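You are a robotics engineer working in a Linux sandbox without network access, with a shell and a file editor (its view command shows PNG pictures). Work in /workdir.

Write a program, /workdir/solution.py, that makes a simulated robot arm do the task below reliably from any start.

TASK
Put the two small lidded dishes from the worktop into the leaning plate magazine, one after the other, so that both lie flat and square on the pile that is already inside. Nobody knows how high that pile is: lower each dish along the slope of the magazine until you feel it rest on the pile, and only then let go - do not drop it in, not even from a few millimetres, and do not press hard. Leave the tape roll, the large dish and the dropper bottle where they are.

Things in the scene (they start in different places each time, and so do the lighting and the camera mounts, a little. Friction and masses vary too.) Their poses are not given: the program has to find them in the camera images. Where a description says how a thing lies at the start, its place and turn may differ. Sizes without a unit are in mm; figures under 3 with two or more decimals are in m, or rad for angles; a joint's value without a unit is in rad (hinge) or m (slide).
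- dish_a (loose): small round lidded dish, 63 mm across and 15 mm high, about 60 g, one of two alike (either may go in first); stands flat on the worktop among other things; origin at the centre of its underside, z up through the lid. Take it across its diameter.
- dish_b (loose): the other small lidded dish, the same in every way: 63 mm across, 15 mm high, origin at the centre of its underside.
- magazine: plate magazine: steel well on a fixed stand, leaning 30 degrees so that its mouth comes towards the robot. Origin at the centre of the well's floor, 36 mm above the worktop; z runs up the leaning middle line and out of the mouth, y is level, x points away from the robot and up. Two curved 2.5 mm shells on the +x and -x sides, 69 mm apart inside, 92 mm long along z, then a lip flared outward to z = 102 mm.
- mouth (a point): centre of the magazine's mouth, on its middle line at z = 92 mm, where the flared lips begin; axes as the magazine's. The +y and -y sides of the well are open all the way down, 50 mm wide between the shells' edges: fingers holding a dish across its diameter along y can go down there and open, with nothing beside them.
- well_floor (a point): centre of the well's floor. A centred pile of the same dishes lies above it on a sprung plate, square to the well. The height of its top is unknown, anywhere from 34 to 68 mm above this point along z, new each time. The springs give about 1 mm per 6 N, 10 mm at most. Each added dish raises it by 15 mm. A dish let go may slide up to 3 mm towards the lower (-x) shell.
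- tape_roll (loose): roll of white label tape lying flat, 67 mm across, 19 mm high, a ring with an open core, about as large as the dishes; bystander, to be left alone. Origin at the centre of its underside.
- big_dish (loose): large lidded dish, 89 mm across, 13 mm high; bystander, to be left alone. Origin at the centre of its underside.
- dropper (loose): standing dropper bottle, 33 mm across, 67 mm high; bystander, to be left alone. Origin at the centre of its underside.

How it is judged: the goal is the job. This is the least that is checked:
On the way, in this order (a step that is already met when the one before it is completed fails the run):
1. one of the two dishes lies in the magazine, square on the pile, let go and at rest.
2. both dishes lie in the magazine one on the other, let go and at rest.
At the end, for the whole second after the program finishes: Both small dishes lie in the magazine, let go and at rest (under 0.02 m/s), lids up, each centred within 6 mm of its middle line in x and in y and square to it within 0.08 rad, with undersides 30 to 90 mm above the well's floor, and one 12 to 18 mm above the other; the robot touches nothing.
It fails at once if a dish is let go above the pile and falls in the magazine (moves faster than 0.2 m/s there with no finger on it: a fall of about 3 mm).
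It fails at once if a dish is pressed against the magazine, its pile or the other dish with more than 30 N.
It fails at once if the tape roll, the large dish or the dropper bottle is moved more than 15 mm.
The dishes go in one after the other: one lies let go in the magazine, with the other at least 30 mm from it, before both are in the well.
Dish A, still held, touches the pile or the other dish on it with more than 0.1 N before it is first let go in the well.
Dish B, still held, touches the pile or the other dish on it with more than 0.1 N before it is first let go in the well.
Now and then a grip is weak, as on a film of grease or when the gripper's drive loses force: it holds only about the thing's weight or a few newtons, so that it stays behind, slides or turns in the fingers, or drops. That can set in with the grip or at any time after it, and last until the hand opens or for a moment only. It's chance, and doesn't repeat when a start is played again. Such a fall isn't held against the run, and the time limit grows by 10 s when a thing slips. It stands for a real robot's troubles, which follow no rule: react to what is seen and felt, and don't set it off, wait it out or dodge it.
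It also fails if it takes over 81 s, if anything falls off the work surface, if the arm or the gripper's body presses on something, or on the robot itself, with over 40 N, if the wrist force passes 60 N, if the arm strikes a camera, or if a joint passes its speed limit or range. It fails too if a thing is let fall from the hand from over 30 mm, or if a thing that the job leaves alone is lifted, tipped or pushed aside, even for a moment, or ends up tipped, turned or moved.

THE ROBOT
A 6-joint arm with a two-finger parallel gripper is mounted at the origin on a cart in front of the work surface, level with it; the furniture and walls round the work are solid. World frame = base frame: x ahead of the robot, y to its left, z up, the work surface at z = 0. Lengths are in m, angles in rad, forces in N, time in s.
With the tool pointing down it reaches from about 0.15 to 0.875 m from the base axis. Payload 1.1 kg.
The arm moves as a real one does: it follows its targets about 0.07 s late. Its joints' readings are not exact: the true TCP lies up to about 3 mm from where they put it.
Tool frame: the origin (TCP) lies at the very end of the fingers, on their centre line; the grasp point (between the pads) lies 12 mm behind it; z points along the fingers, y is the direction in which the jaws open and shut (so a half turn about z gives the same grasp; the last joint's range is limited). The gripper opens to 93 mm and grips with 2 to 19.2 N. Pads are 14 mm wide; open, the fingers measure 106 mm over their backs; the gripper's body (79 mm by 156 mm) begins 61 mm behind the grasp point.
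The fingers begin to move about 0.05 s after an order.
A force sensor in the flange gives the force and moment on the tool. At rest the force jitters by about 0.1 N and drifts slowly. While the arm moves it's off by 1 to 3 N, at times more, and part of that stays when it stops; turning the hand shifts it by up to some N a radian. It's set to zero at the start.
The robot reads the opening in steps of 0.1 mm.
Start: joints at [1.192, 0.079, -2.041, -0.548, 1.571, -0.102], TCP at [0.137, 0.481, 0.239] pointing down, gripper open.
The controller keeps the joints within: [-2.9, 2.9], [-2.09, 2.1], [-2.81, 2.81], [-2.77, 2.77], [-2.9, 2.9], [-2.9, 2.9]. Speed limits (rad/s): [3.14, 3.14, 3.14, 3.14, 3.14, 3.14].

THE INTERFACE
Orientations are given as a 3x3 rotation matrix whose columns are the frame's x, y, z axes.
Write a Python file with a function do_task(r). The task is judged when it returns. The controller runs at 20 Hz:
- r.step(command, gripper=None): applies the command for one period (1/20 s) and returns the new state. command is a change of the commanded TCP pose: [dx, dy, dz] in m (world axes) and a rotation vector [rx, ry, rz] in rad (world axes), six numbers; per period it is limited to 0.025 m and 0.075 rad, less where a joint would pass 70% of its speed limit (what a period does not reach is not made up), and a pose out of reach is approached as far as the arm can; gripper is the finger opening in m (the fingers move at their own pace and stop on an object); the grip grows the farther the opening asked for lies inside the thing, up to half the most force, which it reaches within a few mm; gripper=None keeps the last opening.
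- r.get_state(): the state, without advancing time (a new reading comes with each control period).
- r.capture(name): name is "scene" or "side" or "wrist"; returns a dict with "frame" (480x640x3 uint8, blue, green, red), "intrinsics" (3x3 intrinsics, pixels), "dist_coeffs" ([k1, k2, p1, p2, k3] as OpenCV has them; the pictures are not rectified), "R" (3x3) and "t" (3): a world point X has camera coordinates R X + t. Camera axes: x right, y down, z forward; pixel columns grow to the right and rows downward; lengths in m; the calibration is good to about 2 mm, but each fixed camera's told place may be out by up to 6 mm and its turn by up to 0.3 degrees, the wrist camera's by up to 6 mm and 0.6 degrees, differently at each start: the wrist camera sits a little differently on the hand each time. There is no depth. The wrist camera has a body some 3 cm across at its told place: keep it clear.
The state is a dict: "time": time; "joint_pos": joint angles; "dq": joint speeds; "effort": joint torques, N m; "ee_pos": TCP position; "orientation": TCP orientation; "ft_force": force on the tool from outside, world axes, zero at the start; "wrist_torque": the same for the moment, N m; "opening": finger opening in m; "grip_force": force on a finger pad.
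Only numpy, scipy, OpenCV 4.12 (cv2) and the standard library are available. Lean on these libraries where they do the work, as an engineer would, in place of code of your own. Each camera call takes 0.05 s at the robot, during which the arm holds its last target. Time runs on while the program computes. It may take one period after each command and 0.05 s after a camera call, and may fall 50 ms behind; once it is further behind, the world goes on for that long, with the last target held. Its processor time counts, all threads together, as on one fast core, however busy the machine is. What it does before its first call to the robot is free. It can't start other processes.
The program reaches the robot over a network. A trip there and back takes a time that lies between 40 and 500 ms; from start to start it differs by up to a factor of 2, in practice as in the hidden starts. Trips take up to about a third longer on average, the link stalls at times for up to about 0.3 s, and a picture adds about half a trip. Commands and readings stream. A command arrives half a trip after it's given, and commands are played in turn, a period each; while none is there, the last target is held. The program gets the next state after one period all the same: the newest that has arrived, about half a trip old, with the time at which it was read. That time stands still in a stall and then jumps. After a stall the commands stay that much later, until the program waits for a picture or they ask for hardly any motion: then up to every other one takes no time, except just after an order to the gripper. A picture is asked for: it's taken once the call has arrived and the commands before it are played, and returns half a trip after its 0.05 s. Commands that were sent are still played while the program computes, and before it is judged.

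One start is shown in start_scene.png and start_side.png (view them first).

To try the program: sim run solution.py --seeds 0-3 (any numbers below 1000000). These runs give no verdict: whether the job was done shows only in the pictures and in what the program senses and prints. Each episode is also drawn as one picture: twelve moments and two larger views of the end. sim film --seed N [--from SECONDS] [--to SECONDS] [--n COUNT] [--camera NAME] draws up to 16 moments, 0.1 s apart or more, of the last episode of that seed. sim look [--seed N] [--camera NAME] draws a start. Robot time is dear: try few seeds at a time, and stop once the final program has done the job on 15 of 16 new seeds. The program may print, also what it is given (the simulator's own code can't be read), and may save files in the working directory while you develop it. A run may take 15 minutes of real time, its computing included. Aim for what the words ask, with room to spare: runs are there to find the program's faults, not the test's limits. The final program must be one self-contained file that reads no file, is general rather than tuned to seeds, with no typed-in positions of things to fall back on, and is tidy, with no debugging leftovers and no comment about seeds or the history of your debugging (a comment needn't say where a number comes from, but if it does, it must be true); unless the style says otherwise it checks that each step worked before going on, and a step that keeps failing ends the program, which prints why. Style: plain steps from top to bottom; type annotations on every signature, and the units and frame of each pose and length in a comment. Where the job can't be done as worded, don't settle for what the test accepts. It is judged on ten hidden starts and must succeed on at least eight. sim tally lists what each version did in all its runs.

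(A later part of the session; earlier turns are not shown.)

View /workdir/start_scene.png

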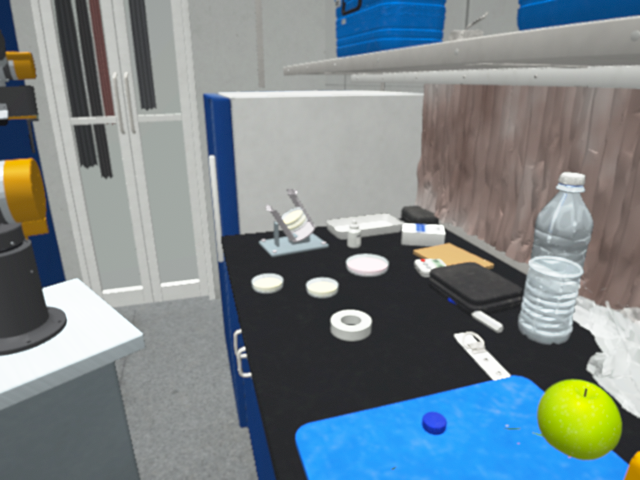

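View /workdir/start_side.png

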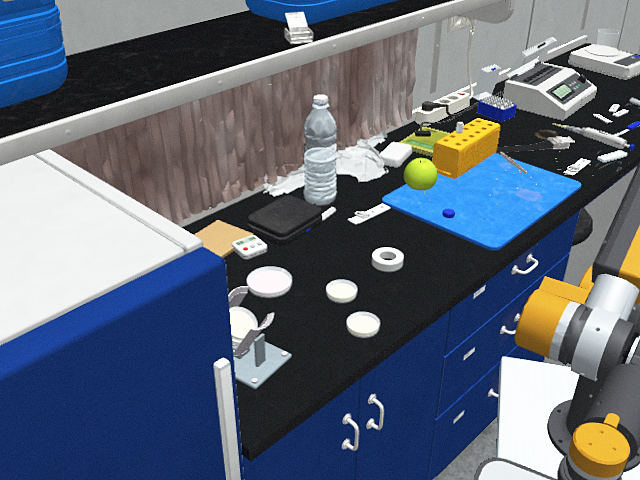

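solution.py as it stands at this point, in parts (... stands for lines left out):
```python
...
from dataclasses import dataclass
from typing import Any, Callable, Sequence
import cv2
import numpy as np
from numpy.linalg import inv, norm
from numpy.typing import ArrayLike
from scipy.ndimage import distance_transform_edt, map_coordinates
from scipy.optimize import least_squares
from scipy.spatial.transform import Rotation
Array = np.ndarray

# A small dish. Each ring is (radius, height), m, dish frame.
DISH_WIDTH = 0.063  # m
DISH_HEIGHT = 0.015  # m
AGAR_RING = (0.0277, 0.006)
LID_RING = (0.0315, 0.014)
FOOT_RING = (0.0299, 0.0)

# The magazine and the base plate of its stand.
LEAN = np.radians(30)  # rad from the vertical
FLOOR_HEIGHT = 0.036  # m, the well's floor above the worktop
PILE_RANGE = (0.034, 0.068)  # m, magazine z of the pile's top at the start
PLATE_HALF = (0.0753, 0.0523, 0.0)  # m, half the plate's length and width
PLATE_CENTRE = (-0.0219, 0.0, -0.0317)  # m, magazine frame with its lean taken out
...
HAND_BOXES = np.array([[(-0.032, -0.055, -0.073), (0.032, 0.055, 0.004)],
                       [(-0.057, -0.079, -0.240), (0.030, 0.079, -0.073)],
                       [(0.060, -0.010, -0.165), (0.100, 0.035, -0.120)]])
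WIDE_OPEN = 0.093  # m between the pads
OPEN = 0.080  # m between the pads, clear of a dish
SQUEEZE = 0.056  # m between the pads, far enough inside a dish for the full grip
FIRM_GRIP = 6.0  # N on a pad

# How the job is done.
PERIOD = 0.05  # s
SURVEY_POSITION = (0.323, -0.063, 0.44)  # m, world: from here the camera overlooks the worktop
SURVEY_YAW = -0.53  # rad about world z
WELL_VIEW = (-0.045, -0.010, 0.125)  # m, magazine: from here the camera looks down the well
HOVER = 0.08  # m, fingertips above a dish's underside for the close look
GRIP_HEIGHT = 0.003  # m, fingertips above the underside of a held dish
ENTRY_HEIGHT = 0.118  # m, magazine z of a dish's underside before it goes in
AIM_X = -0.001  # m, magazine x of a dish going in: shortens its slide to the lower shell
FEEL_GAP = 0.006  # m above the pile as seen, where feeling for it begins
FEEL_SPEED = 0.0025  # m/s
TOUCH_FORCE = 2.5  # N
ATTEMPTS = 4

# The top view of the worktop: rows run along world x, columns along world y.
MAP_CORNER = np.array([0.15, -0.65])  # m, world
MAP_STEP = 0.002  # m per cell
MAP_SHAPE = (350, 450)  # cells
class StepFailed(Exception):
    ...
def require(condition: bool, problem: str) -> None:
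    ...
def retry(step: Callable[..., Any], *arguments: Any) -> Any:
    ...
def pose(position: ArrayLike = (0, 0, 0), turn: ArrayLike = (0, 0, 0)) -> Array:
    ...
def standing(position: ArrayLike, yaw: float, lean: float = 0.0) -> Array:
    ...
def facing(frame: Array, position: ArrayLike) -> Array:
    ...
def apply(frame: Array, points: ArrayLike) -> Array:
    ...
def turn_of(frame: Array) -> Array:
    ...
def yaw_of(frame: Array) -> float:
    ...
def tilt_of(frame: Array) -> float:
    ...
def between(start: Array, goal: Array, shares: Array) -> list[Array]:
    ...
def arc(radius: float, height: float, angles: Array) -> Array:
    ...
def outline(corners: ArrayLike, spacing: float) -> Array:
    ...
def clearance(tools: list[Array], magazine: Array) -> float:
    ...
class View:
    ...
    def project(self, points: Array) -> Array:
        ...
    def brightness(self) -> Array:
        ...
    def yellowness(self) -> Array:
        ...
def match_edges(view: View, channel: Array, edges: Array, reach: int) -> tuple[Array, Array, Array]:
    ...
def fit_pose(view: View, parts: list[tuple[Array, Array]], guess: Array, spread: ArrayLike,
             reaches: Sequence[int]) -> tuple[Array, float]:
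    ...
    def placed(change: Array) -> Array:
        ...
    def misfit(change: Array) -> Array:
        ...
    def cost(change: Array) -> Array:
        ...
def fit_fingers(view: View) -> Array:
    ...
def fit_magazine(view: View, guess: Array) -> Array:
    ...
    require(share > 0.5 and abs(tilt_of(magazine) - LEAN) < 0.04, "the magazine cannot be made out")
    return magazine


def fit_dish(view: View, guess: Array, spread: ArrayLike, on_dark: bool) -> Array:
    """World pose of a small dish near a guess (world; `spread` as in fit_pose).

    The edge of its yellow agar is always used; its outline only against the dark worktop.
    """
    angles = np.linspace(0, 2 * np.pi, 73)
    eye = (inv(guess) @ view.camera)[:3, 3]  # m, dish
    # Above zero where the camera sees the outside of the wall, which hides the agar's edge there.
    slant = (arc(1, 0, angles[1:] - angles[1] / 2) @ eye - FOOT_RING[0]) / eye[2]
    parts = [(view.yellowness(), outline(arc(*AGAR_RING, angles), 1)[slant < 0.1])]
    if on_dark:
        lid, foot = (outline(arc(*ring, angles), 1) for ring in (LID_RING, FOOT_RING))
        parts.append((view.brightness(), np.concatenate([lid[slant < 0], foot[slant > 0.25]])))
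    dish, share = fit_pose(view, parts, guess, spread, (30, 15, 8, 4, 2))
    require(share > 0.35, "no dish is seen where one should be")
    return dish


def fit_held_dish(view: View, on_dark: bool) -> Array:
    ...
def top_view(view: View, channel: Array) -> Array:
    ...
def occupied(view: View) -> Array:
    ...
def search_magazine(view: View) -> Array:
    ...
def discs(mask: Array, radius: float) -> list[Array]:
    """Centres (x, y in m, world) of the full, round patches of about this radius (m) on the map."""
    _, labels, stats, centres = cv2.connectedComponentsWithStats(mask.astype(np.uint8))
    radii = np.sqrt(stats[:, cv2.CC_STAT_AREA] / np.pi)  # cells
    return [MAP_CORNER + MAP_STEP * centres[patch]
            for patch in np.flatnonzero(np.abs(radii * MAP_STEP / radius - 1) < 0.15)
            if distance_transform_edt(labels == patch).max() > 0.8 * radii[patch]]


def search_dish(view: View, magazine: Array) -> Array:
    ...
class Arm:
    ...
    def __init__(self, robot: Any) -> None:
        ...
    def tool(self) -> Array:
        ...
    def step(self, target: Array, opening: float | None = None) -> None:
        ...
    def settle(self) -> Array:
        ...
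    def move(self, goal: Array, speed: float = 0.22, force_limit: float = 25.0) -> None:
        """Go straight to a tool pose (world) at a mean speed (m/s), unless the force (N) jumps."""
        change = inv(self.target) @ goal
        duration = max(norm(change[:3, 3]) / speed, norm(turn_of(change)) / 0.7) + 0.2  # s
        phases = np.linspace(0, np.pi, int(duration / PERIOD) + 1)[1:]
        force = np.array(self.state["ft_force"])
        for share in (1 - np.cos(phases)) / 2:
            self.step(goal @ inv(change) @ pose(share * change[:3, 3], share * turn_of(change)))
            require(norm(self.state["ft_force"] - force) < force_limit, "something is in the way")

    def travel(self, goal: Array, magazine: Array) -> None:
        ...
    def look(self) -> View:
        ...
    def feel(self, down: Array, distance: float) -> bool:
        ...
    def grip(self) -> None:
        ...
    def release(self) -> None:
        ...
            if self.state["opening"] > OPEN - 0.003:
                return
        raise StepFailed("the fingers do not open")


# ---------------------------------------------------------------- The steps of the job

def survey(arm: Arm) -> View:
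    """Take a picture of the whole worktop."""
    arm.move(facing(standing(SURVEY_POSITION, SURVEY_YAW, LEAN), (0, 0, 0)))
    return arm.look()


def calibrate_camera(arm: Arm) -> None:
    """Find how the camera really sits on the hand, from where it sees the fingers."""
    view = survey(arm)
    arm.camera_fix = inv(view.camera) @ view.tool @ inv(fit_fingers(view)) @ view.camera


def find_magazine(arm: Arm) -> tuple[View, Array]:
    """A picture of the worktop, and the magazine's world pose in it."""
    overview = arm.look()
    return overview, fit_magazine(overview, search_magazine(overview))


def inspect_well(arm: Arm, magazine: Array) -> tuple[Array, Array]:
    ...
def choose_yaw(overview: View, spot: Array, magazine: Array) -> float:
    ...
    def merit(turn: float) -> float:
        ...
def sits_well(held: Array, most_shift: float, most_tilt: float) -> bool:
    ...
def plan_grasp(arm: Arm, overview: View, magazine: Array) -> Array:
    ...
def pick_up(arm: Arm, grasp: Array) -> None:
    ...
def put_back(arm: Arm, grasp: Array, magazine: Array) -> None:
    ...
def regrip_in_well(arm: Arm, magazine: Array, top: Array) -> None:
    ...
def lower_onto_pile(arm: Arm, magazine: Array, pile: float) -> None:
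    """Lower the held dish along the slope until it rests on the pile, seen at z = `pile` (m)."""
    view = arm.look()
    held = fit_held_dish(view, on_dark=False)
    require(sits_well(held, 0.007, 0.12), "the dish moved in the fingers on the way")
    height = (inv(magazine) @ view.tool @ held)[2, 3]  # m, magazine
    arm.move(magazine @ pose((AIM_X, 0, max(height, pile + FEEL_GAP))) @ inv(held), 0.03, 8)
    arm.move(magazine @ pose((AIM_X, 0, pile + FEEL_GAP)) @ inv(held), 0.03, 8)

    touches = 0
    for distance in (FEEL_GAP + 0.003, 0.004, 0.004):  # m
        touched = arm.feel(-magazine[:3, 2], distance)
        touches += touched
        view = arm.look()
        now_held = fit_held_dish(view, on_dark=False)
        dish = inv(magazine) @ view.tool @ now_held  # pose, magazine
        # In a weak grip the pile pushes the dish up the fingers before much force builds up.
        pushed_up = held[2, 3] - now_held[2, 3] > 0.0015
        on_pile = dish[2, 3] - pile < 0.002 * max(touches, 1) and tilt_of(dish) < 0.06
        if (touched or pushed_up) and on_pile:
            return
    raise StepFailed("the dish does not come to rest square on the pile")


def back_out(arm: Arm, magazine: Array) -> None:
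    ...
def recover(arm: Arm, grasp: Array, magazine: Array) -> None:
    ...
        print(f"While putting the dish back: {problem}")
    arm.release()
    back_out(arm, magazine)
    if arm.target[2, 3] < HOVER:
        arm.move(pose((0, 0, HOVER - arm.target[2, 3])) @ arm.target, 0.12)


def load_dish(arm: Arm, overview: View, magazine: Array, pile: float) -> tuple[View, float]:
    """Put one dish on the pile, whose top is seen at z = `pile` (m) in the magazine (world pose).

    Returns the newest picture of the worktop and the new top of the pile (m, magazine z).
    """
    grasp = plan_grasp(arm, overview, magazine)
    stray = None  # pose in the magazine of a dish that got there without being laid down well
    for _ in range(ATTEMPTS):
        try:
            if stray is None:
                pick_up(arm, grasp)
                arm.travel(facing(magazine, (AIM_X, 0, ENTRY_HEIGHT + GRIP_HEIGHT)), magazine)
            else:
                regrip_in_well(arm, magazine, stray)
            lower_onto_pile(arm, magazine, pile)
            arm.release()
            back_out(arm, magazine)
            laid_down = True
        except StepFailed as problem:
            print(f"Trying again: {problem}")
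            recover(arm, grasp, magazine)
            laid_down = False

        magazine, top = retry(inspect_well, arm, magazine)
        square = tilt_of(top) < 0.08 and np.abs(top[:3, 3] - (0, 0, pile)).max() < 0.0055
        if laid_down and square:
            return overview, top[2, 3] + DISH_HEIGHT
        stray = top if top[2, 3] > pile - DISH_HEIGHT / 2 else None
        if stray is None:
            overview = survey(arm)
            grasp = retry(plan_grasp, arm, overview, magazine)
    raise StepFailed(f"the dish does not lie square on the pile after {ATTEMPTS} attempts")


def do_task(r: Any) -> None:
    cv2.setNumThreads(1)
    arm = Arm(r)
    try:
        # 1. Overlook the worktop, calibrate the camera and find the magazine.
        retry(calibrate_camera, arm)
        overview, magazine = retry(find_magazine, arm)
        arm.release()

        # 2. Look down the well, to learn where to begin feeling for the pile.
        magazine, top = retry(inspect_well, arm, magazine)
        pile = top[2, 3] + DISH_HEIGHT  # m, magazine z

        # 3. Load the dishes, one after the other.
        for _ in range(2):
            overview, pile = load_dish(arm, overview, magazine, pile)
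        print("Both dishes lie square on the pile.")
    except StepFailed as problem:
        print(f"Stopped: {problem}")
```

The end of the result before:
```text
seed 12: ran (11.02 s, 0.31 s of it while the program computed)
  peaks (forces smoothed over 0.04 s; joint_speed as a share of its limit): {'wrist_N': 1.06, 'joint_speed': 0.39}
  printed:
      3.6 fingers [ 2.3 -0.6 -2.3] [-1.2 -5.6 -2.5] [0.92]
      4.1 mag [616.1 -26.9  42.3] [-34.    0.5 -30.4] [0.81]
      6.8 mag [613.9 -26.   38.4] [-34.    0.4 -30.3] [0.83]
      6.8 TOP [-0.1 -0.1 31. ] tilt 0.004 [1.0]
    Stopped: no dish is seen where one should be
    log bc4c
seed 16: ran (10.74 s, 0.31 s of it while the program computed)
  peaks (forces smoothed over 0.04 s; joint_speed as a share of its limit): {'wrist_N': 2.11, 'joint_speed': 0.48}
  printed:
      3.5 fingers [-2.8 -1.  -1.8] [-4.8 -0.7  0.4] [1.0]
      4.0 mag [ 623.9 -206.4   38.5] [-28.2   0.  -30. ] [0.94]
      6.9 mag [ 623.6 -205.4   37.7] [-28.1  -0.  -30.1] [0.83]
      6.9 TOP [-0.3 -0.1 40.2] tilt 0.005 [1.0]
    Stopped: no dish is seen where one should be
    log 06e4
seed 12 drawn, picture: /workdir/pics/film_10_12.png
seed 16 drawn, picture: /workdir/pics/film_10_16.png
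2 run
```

```bash
cd /workdir; python3 -c "
import pickle,cv2,numpy as np
cv2.imwrite('m.png',np.vstack([np.hstack([c['image'] for c in pickle.load(open(f'd/r_{n}.pkl','rb'))[1][1:]]) for n in('bc4c','06e4')]))"
```

View /workdir/m.png

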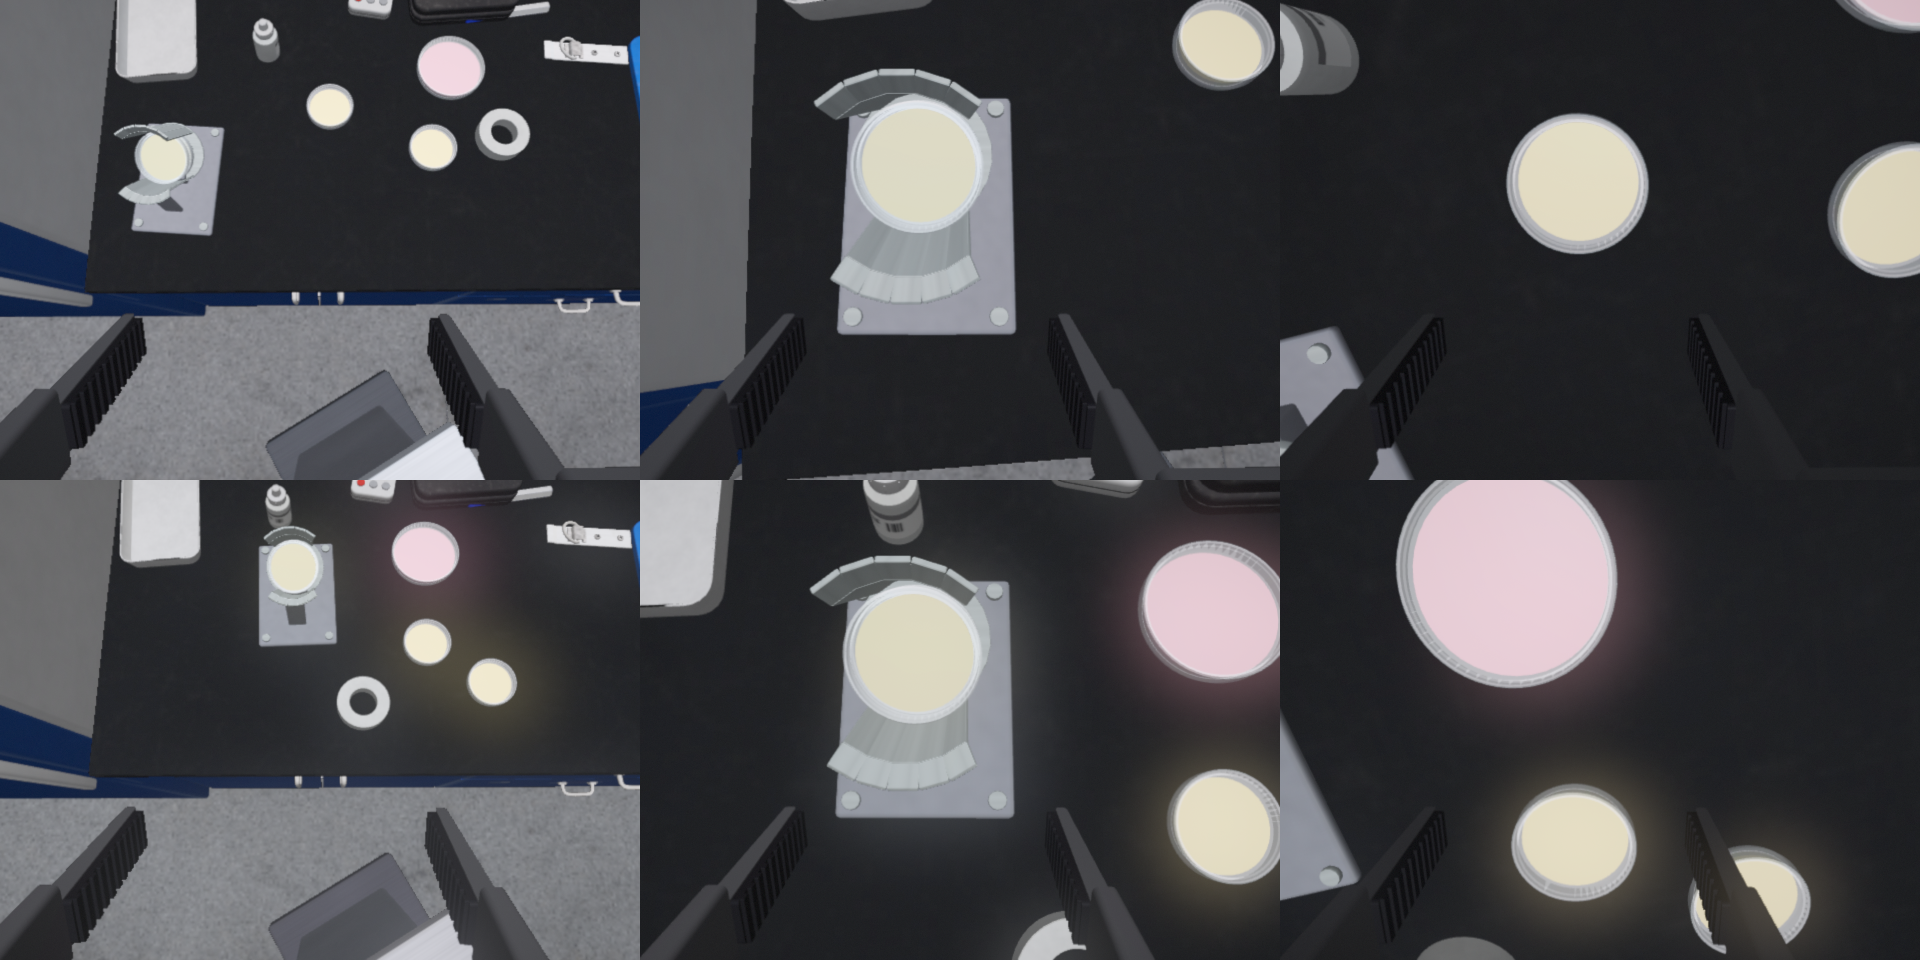

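```bash
cd /workdir; sed -i 's/MAP_STEP \* centres\[patch\]/MAP_STEP * centres[patch, ::-1]/; s/(0.323, -0.063, 0.44)/(0.308, -0.054, 0.46)/' solution.py; cat solution.py devtail.py > dev.py; sim run dev.py --seeds 12,16
```

```text
seed 12: ran (31.25 s, 0.38 s of it while the program computed)
  peaks (forces smoothed over 0.04 s; joint_speed as a share of its limit): {'wrist_N': 5.74, 'joint_speed': 0.39}
  printed:
      3.5 fingers [ 2.4 -0.5 -2.3] [ 0.2 -3.7 -0.4] [1.0]
      4.0 mag [615.  -26.9  41.9] [-33.8   0.5 -30.2] [0.79]
      6.9 mag [613.7 -26.   38.3] [-33.9   0.3 -30.3] [0.86]
      6.9 TOP [-0.2 -0.  30.9] tilt 0.004 [1.0]
     10.0 grasp [ 581.4 -238.6    4.8] yaw -34 [1.0]
     13.5 held [-0.3  0.1  3.1] tilt -0.005 inmag [  68.7 -194.5  -63.7] [1.0]
     16.9 held [-0.5  0.1  3.1] tilt -0.013 inmag [ -1.8  -0.1 117.7] [1.0]
     22.8 feel True F [-0.6 -0.7  4.8] grip 9.6
     23.3 held [-0.3  0.1  3.1] tilt -0.016 inmag [-0.4  0.2 45.5] [0.86]
     26.6 TOP [-3.2  0.2 45.8] tilt 0.003 [1.0]
    Stopped: no dish is seen where one should be
    log e4cf
seed 16: ran (28.42 s, 0.39 s of it while the program computed)
  peaks (forces smoothed over 0.04 s; joint_speed as a share of its limit): {'wrist_N': 6.16, 'joint_speed': 0.51}
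  printed:
      3.5 fingers [-2.8 -1.  -1.8] [-4.9 -0.5  0.2] [1.0]
      4.0 mag [ 623.9 -206.2   38.7] [-28.   0. -30.] [0.94]
      6.9 mag [ 623.6 -205.3   37.8] [-28.1   0.  -30.1] [0.84]
      6.9 TOP [-0.3 -0.1 40.1] tilt 0.004 [1.0]
      9.4 grasp [ 453.  -309.9    4.5] yaw -28 [1.0]
     12.9 held [0.  0.1 3. ] tilt -0.002 inmag [ -98.1 -172.6   32.5] [1.0]
     15.5 held [-0.   0.1  2.9] tilt -0.007 inmag [ -1.1  -0.1 118.1] [1.0]
     20.9 feel True F [-0.6 -0.4  5.5] grip 9.6
     21.4 held [0.  0.1 2.9] tilt -0.012 inmag [-0.7  0.  54.8] [0.98]
     24.8 TOP [-3.3 -0.2 55.2] tilt 0.002 [1.0]
    Stopped: no dish is seen where one should be
    log f888
seed 12 drawn, picture: /workdir/pics/film_12_12.png
seed 16 drawn, picture: /workdir/pics/film_12_16.png
2 run
```

```bash
cd /workdir; python3 - <<'E'
s=open('solution.py').read()
s=s.replace("pile: float) -> tuple[View, float]:","pile: float) -> float:")
s=s.replace("Returns the newest picture of the worktop and the new top of the pile","Returns the new top of the pile")
s=s.replace("return overview, top[2, 3] + DISH_HEIGHT","return top[2, 3] + DISH_HEIGHT")
s=s.replace("    grasp = plan_grasp(arm, overview, magazine)\n","    grasp = retry(plan_grasp, arm, overview, magazine)\n")
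s=s.replace('''        # 3. Load the dishes, one after the other.
        for _ in range(2):
            overview, pile = load_dish(arm, overview, magazine, pile)
''','''        # 3. Load the first dish.
        pile = load_dish(arm, overview, magazine, pile)

        # 4. Overlook the worktop again and load the dish that is left.
        load_dish(arm, survey(arm), magazine, pile)
''')
open('solution.py','w').write(s)
E
cat solution.py devtail.py > dev.py; sim run dev.py --seeds 5,6,7,13
```

```text
seed 5: ran (70.92 s, 0.52 s of it while the program computed)
  peaks (forces smoothed over 0.04 s; joint_speed as a share of its limit): {'wrist_N': 5.63, 'joint_speed': 0.38}
  printed:
      3.6 fingers [4.3 1.5 4.2] [-3.  -4.   3.3] [0.83]
      4.2 mag [650.8  -6.5  41.4] [-30.1   0.2 -30.3] [0.83]
      7.1 mag [649.3  -4.4  38.6] [-30.2   0.1 -30.4] [0.88]
      7.1 TOP [-0.1 -0.  20.9] tilt 0.003 [1.0]
      9.9 grasp [ 446.2 -231.4    4.9] yaw -30 [1.0]
     13.5 held [-2.5 -0.1  4.6] tilt -0.090 inmag [ -66.4 -298.3   12.8] [0.81]
    Trying again: the dish moved in the fingers as it was lifted
     19.3 TOP [-0.1 -0.  21. ] tilt 0.002 [1.0]
     24.9 grasp [ 446.3 -231.6    4.8] yaw -30 [1.0]
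     28.4 held [-2.7 -0.1  5. ] tilt -0.089 inmag [ -66.2 -298.1   12.6] [0.82]
    Trying again: the dish moved in the fingers as it was lifted
     33.9 TOP [-0.1 -0.  20.9] tilt 0.004 [1.0]
     39.7 grasp [ 446.6 -231.8    4.9] yaw -30 [1.0]
     43.3 held [-2.7 -0.1  4.8] tilt -0.090 inmag [ -66.1 -298.4   12.4] [0.81]
    Trying again: the dish moved in the fingers as it was lifted
     48.9 TOP [-0.2 -0.  20.8] tilt 0.001 [1.0]
     54.7 grasp [ 446.6 -232.     4.8] yaw -30 [1.0]
     58.4 held [-2.6 -0.1  4.8] tilt -0.089 inmag [ -65.8 -298.3   12.4] [0.81]
    Trying again: the dish moved in the fingers as it was lifted
     63.9 TOP [-0.2 -0.  20.8] tilt 0.004 [1.0]
     69.5 grasp [ 446.6 -232.2    4.8] yaw -30 [1.0]
    Stopped: the dish does not lie square on the pile after 4 attempts
    log 1c70
seed 6: ran (50.39 s, 0.45 s of it while the program computed)
  peaks (forces smoothed over 0.04 s; joint_speed as a share of its limit): {'wrist_N': 6.91, 'joint_speed': 0.42}
  printed:
      3.7 fingers [ 0.1  1.9 -3. ] [ 1.7 -5.6 -2.8] [1.0]
      4.3 mag [594.7  -8.4  40.5] [-27.1   0.1 -30.2] [0.79]
      7.2 mag [594.   -6.6  38.4] [-27.1   0.1 -30.4] [0.83]
      7.2 TOP [-0.2 -0.  52.6] tilt 0.006 [1.0]
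     10.3 grasp [ 507.5 -180.7    4.6] yaw -27 [1.0]
     14.2 held [-0.3  0.1  3. ] tilt -0.007 inmag [  -9.  -194.6  -19.4] [1.0]
     17.6 held [-0.4  0.   3. ] tilt -0.012 inmag [ -1.8  -0.1 117.8] [1.0]
     23.1 feel True F [-1.7 -0.5  7. ] grip 9.6
     23.7 held [-0.4  0.   3. ] tilt -0.017 inmag [-0.5  0.3 66.8] [1.0]
     26.8 TOP [-3.2  0.2 68. ] tilt 0.003 [1.0]
     32.5 grasp [ 402.1 -294.5    4.6] yaw -27 [1.0]
     36.2 held [-0.5  0.1  3.5] tilt -0.005 inmag [ -44.7 -343.5    1.8] [1.0]
     40.2 held [-0.6  0.1  3.6] tilt -0.010 inmag [ -1.9  -0.2 117.5] [1.0]
     45.4 feel True F [-0.8 -0.7  6.3] grip 9.6
     45.9 held [-0.6  0.1  3.6] tilt -0.016 inmag [-0.7  0.1 82.1] [1.0]
     48.9 TOP [-3.3 -0.  83.1] tilt 0.004 [1.0]
    Both dishes lie square on the pile.
    log 7e84
seed 7: ran (65.54 s, 0.42 s of it while the program computed)
  peaks (forces smoothed over 0.04 s; joint_speed as a share of its limit): {'wrist_N': 6.42, 'joint_speed': 0.38}
  printed:
      3.7 fingers [-0.1 -1.6 -0.1] [-1.7 -5.7 -5. ] [1.0]
      4.3 mag [624.6   0.6  40.5] [-32.2   0.1 -30.2] [0.82]
      7.3 mag [625.6   2.8  38.2] [-32.2  -0.  -30.2] [0.88]
      7.3 TOP [-0.2 -0.  29.1] tilt 0.004 [1.0]
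     10.6 grasp [ 451.4 -229.7    4.7] yaw -47 [1.0]
     14.4 held [-0.2  0.1  3.2] tilt -0.006 inmag [ -31.2 -289.6   -6.8] [1.0]
     17.7 held [-0.3 -0.1  3.4] tilt -0.011 inmag [ -1.7   0.1 117.3] [1.0]
     23.8 feel True F [-1.2 -0.6  4.8] grip 9.6
     24.3 held [-0.2  0.1  3.2] tilt -0.011 inmag [-0.5  0.1 43.5] [0.84]
     27.8 TOP [-3.2 -0.2 44.2] tilt 0.002 [1.0]
     33.5 grasp [ 425.2 -317.3    4.8] yaw -32 [1.0]
    Trying again: the grip is weak
     40.9 TOP [-3.2 -0.2 44.2] tilt 0.002 [1.0]
     46.9 grasp [ 425.1 -317.4    4.8] yaw -32 [1.0]
     50.5 held [-0.3  0.1  3.6] tilt -0.002 inmag [ -10.  -377.7  -19.2] [1.0]
     54.5 held [-0.5  0.1  3.7] tilt -0.007 inmag [ -1.7  -0.  117.1] [1.0]
     60.2 feel True F [-0.2 -0.8  5.6] grip 9.6
     60.9 held [-0.5  0.1  3.7] tilt -0.013 inmag [-0.8  0.3 58.4] [1.0]
     64.1 TOP [-3.2 -0.1 59.2] tilt 0.003 [1.0]
    Both dishes lie square on the pile.
    log e627
seed 13: ran (52.87 s, 0.44 s of it while the program computed)
  peaks (forces smoothed over 0.04 s; joint_speed as a share of its limit): {'wrist_N': 7.04, 'joint_speed': 0.45}
  printed:
      3.5 fingers [ 0.1  3.1 -1.1] [-5.6 -0.5  0.5] [1.0]
      4.1 mag [558.3 -39.9  40.6] [-31.   -0.  -30.4] [0.94]
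      7.1 mag [556.7 -37.4  38.5] [-31.   -0.  -30.5] [0.86]
      7.1 TOP [-0.1 -0.1 21.7] tilt 0.008 [1.0]
      9.5 grasp [ 387.8 -190.5    4.9] yaw -31 [0.86]
     13.4 held [-0.7  0.1  3.6] tilt -0.011 inmag [ -68.4 -218.1   14.7] [0.99]
     16.6 held [-0.8  0.   3.7] tilt -0.014 inmag [ -2.1  -0.1 117.1] [1.0]
     23.4 feel True F [-1.1 -1.1  6.9] grip 9.6
     24.2 held [-0.6  0.1  3.5] tilt -0.014 inmag [-0.6  0.1 35.9] [0.71]
     27.8 TOP [-3.1  0.  37.1] tilt 0.001 [1.0]
     33.6 grasp [ 564.2 -283.6    4.5] yaw -31 [1.0]
     37.4 held [-0.8  0.1  3.3] tilt -0.009 inmag [ 103.9 -206.9  -85.6] [1.0]
     41.2 held [-0.8  0.1  3.3] tilt -0.012 inmag [ -1.9  -0.3 117.8] [1.0]
     47.3 feel True F [-0.7 -1.1  6. ] grip 9.6
     47.9 held [-0.8  0.1  3.3] tilt -0.014 inmag [-1.   0.3 51.1] [0.94]
     51.4 TOP [-3.1  0.2 52.1] tilt 0.003 [1.0]
    Both dishes lie square on the pile.
    log 008a
seed 5 drawn, picture: /workdir/pics/film_16_5.png
seed 6 drawn, picture: /workdir/pics/film_16_6.png
seed 7 drawn, picture: /workdir/pics/film_16_7.png
seed 13 drawn, picture: /workdir/pics/film_16_13.png
4 run
```

```bash
cd /workdir; python3 -c "
import pickle,cv2,numpy as np
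V=pickle.load(open('d/r_1c70.pkl','rb'))[1];W=pickle.load(open('d/r_008a.pkl','rb'))[1]
cv2.imwrite('m.png',np.vstack([np.hstack([V[i]['image'] for i in(0,2,4)]),np.hstack([W[i]['image'] for i in(3,6,7)])]))"
```

View /workdir/m.png

View /workdir/pics/film_16_7.png

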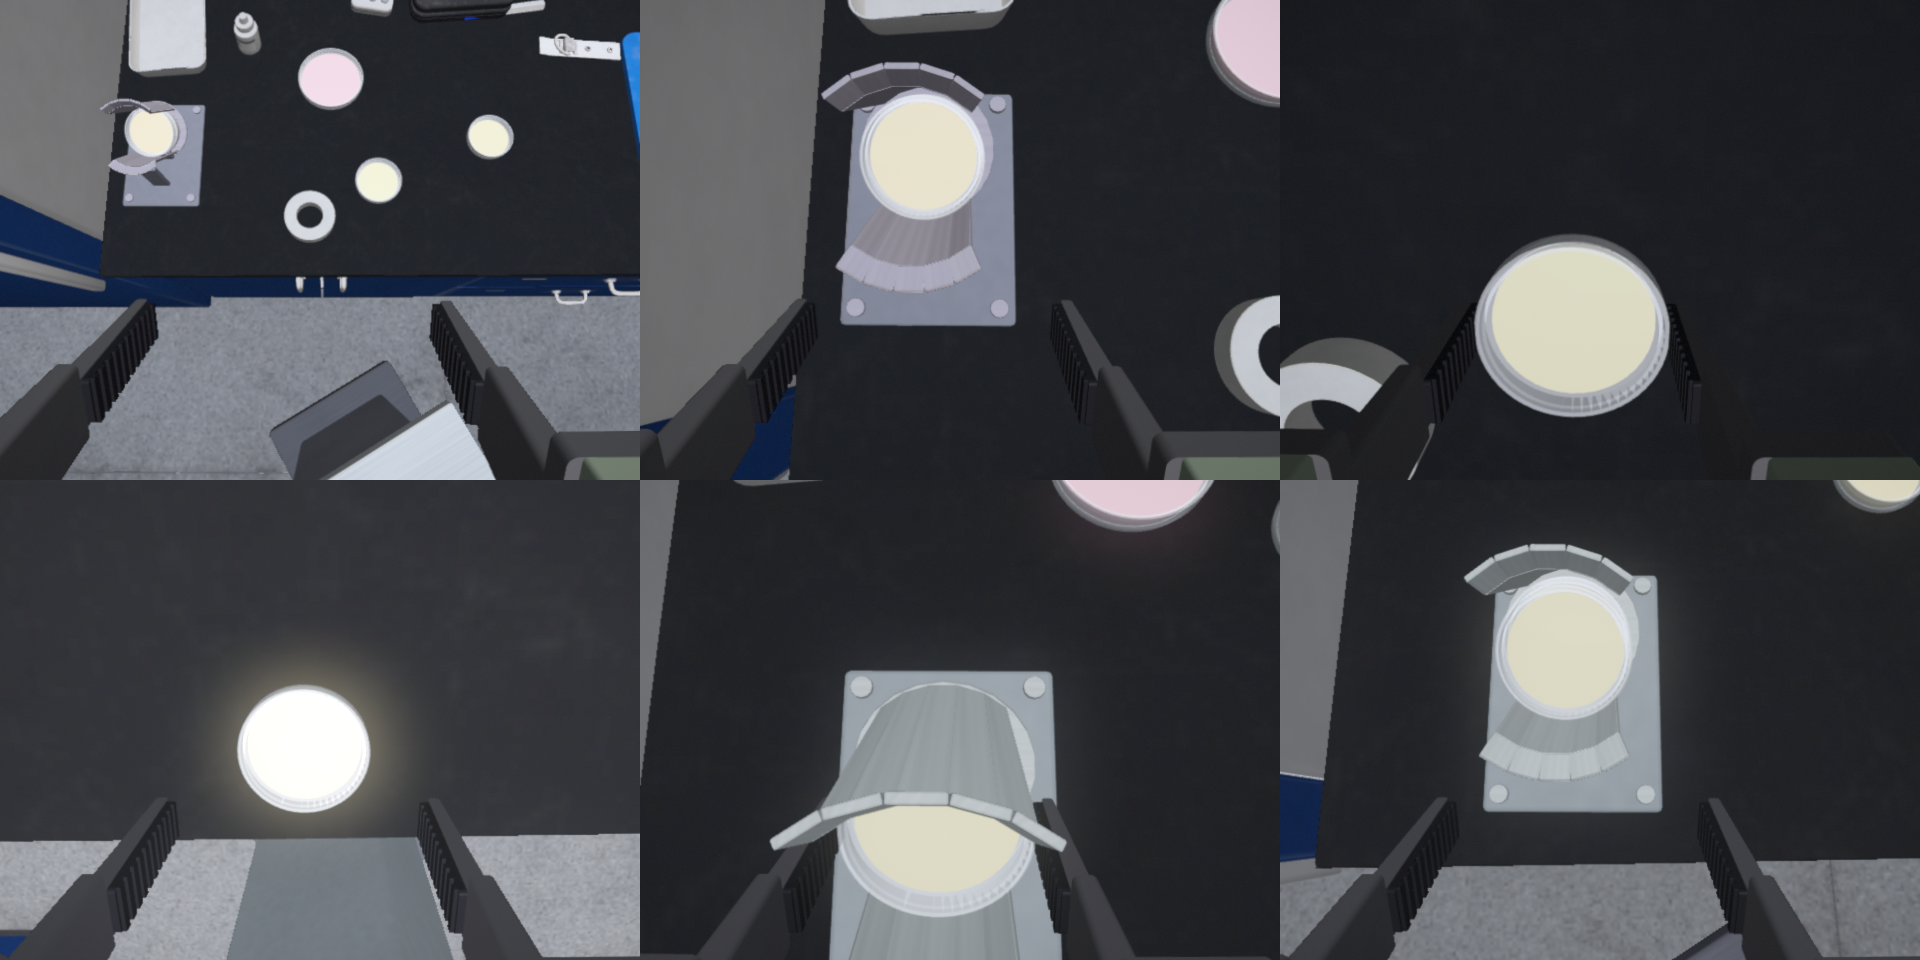

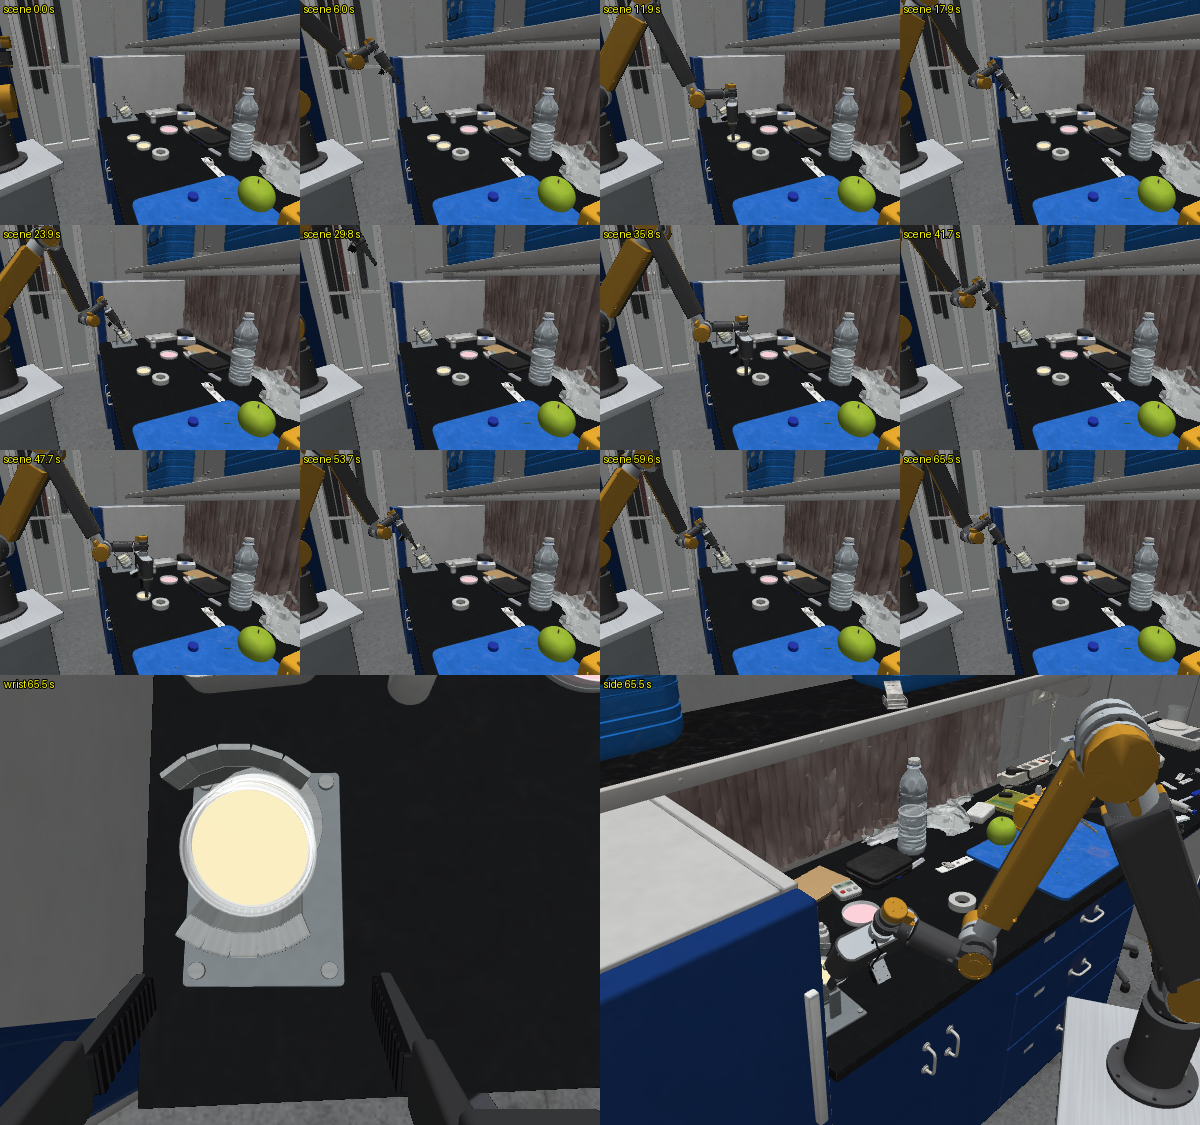

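```bash
cd /workdir; python3 - <<'E'
s=open('solution.py').read()
def rep(a,b):
    global s
    assert s.count(a)==1,a
    s=s.replace(a,b)
rep("FOOT_RING = (0.0299, 0.0)\n","WALL_RADIUS = 0.030  # m\n")
rep("@ eye - FOOT_RING[0])","@ eye - WALL_RADIUS)")
rep('''        lid, foot = (outline(arc(*ring, angles), 1) for ring in (LID_RING, FOOT_RING))
        parts.append((view.brightness(), np.concatenate([lid[slant < 0], foot[slant > 0.25]])))
''','''        parts.append((view.brightness(), outline(arc(*LID_RING, angles), 1)[slant < 0]))
''')
rep("its outline only against","the rim of its lid only against")
rep('''def survey(arm: Arm) -> View:
    """Take a picture of the whole worktop."""
    arm.move(facing(standing(SURVEY_POSITION, SURVEY_YAW, LEAN), (0, 0, 0)))''','''def survey(arm: Arm, lean: float = SURVEY_LEAN) -> View:
    """Take a picture of the whole worktop, with the hand leaning so far (rad) from the vertical."""
    arm.move(facing(standing(SURVEY_POSITION, SURVEY_YAW, lean), (0, 0, 0)))''')
rep("SURVEY_YAW = -0.53  # rad about world z\n","SURVEY_YAW = -0.53  # rad about world z\nSURVEY_LEAN = 0.54  # rad from the vertical\nCALIBRATION_LEAN = 0.48  # rad from the vertical: the camera then sees the fingers against the floor\n")
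rep("    view = survey(arm)\n","    view = survey(arm, CALIBRATION_LEAN)\n")
rep("    overview = arm.look()\n","    overview = survey(arm)\n")
rep("FEEL_GAP = 0.006","FEEL_GAP = 0.005")
rep('''        phases = np.linspace(0, np.pi, int(duration / PERIOD) + 1)[1:]
        force = np.array(self.state["ft_force"])
        for share in (1 - np.cos(phases)) / 2:
            self.step(goal @ inv(change) @ pose(share * change[:3, 3], share * turn_of(change)))
''','''        phases = np.linspace(0, np.pi, int(duration / PERIOD) + 1)[1:]
        force = np.array(self.state["ft_force"])
        for target in between(self.target, goal, (1 - np.cos(phases)) / 2):
            self.step(target)
''')
rep('''    for distance in (FEEL_GAP + 0.003, 0.004, 0.004):  # m
        touched = arm.feel(-magazine[:3, 2], distance)''','''    gap = FEEL_GAP  # m between dish and pile, as seen
    for _ in range(3):
        touched = arm.feel(-magazine[:3, 2], max(gap, 0) + 0.003)''')
rep('''        on_pile = dish[2, 3] - pile < 0.002 * max(touches, 1) and''','''        gap = dish[2, 3] - pile
        on_pile = gap < 0.0015 * max(touches, 1) and''')
rep("pile + FEEL_GAP)) @ inv(held), 0.03, 8)\n\n","pile + FEEL_GAP)) @ inv(held), 0.035, 8)\n\n")
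rep('''def load_dish(''','''def take_dish(arm: Arm, overview: View, magazine: Array) -> Array:
    """Pick the next dish off the worktop; returns the tool pose (world) at which it was gripped."""
    grasp = plan_grasp(arm, overview, magazine)
    try:
        pick_up(arm, grasp)
    except StepFailed:
        recover(arm, grasp, magazine)
        raise
    return grasp


def load_dish(''')
a=s.index("    grasp = retry(plan_grasp, arm, overview, magazine)\n    stray");b=s.index("            lower_onto_pile(arm, magazine, pile)")
s=s[:a]+'''    grasp = None  # tool pose, world, at which the dish was last taken off the worktop
    stray = None  # pose in the magazine of a dish that got there without being laid down well
    for attempt in range(ATTEMPTS):
        try:
            if stray is None:
                grasp = retry(take_dish, arm, survey(arm) if attempt else overview, magazine)
                arm.travel(facing(magazine, (AIM_X, 0, ENTRY_HEIGHT + GRIP_HEIGHT)), magazine)
            else:
                regrip_in_well(arm, magazine, stray)
'''+s[b:]
rep('''        if stray is None:
            overview = survey(arm)
            grasp = retry(plan_grasp, arm, overview, magazine)
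''','')
open('solution.py','w').write(s)
E
cat > t5.py <<'E'
from solution import *
import solution,pickle,glob
np.set_printoptions(precision=1,suppress=True)
for g in ('1c70','008a','7e84','e627'):
    V=[View(**c) for c in pickle.load(open(f'd/r_{g}.pkl','rb'))[1]];print(g)
    for v in V:
        if v.tool[2,2]>-.99:continue
        for bleach in (0,1):
            if bleach:v.image=np.clip(v.image*1.8,0,255).astype('u1')
            try:
                if v.tool[2,3]<.03:h=fit_held_dish(v,True);print('  held',h[:3,3]*1e3,round(h[0,2],3),end='')
                else:print('  hover',fit_dish(v,facing(v.tool,(0,0,HOVER)),(.005,.005,.005,.01,.01,1e-6),True)[:3,3]*1e3,end='')
            except StepFailed as e:print(e,end='')
        print()
E
python3 t5.py
```

```text
1c70
  hover [ 446.2 -231.4    1.9]  hover [ 446.6 -231.8    3.2]
  held [-0.5  0.1  3.2] -0.01  held [-0.1  0.1  2.8] -0.001
  hover [ 446.3 -231.6    1.8]  hover [ 446.7 -232.     3. ]
  held [-0.7  0.1  3.7] -0.009  held [-0.4  0.1  3.2] -0.003
  hover [ 446.6 -231.8    1.9]  hover [ 446.9 -232.     2.9]
  held [-0.7  0.1  3.4] -0.01  held [-0.4  0.1  3. ] -0.004
  hover [ 446.6 -232.     1.8]  hover [ 447.  -232.3    2.9]
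  held [-0.6  0.1  3.4] -0.01  held [-0.3  0.1  3. ] -0.004
  hover [ 446.6 -232.2    1.8]  hover [ 447.  -232.6    3. ]
008a
  hover [ 387.8 -190.5    1.9]  hover [ 388.6 -191.2    4.4]
  held [-0.7  0.1  3.6] -0.008  held [-0.4  0.1  3.2] -0.003
  hover [ 564.2 -283.6    1.5]  hover [ 564.7 -284.1    3.1]
  held [-0.7  0.1  3.3] -0.007  held [-0.5  0.1  2.9] -0.004
7e84
  hover [ 507.5 -180.7    1.6]  hover [ 507.8 -181.     2.7]
  held [-0.2  0.1  3. ] -0.006  held [0.1 0.1 2.6] -0.002
  hover [ 402.1 -294.5    1.6]  hover [ 402.7 -294.9    3.3]
  held [-0.5  0.1  3.5] -0.004  held [-0.2  0.1  3.1] 0.001
e627
  hover [ 451.4 -229.7    1.7]  hover [ 451.7 -230.1    2.9]
  held [-0.3  0.1  3.2] -0.008  held [0.2 0.1 2.7] -0.0
  hover [ 425.2 -317.3    1.8]  hover [ 425.7 -317.8    3.4]
  hover [ 425.1 -317.4    1.8]  hover [ 425.6 -317.9    3.5]
  held [-0.3  0.1  3.6] -0.003  held [0.  0.1 3.1] 0.001
```

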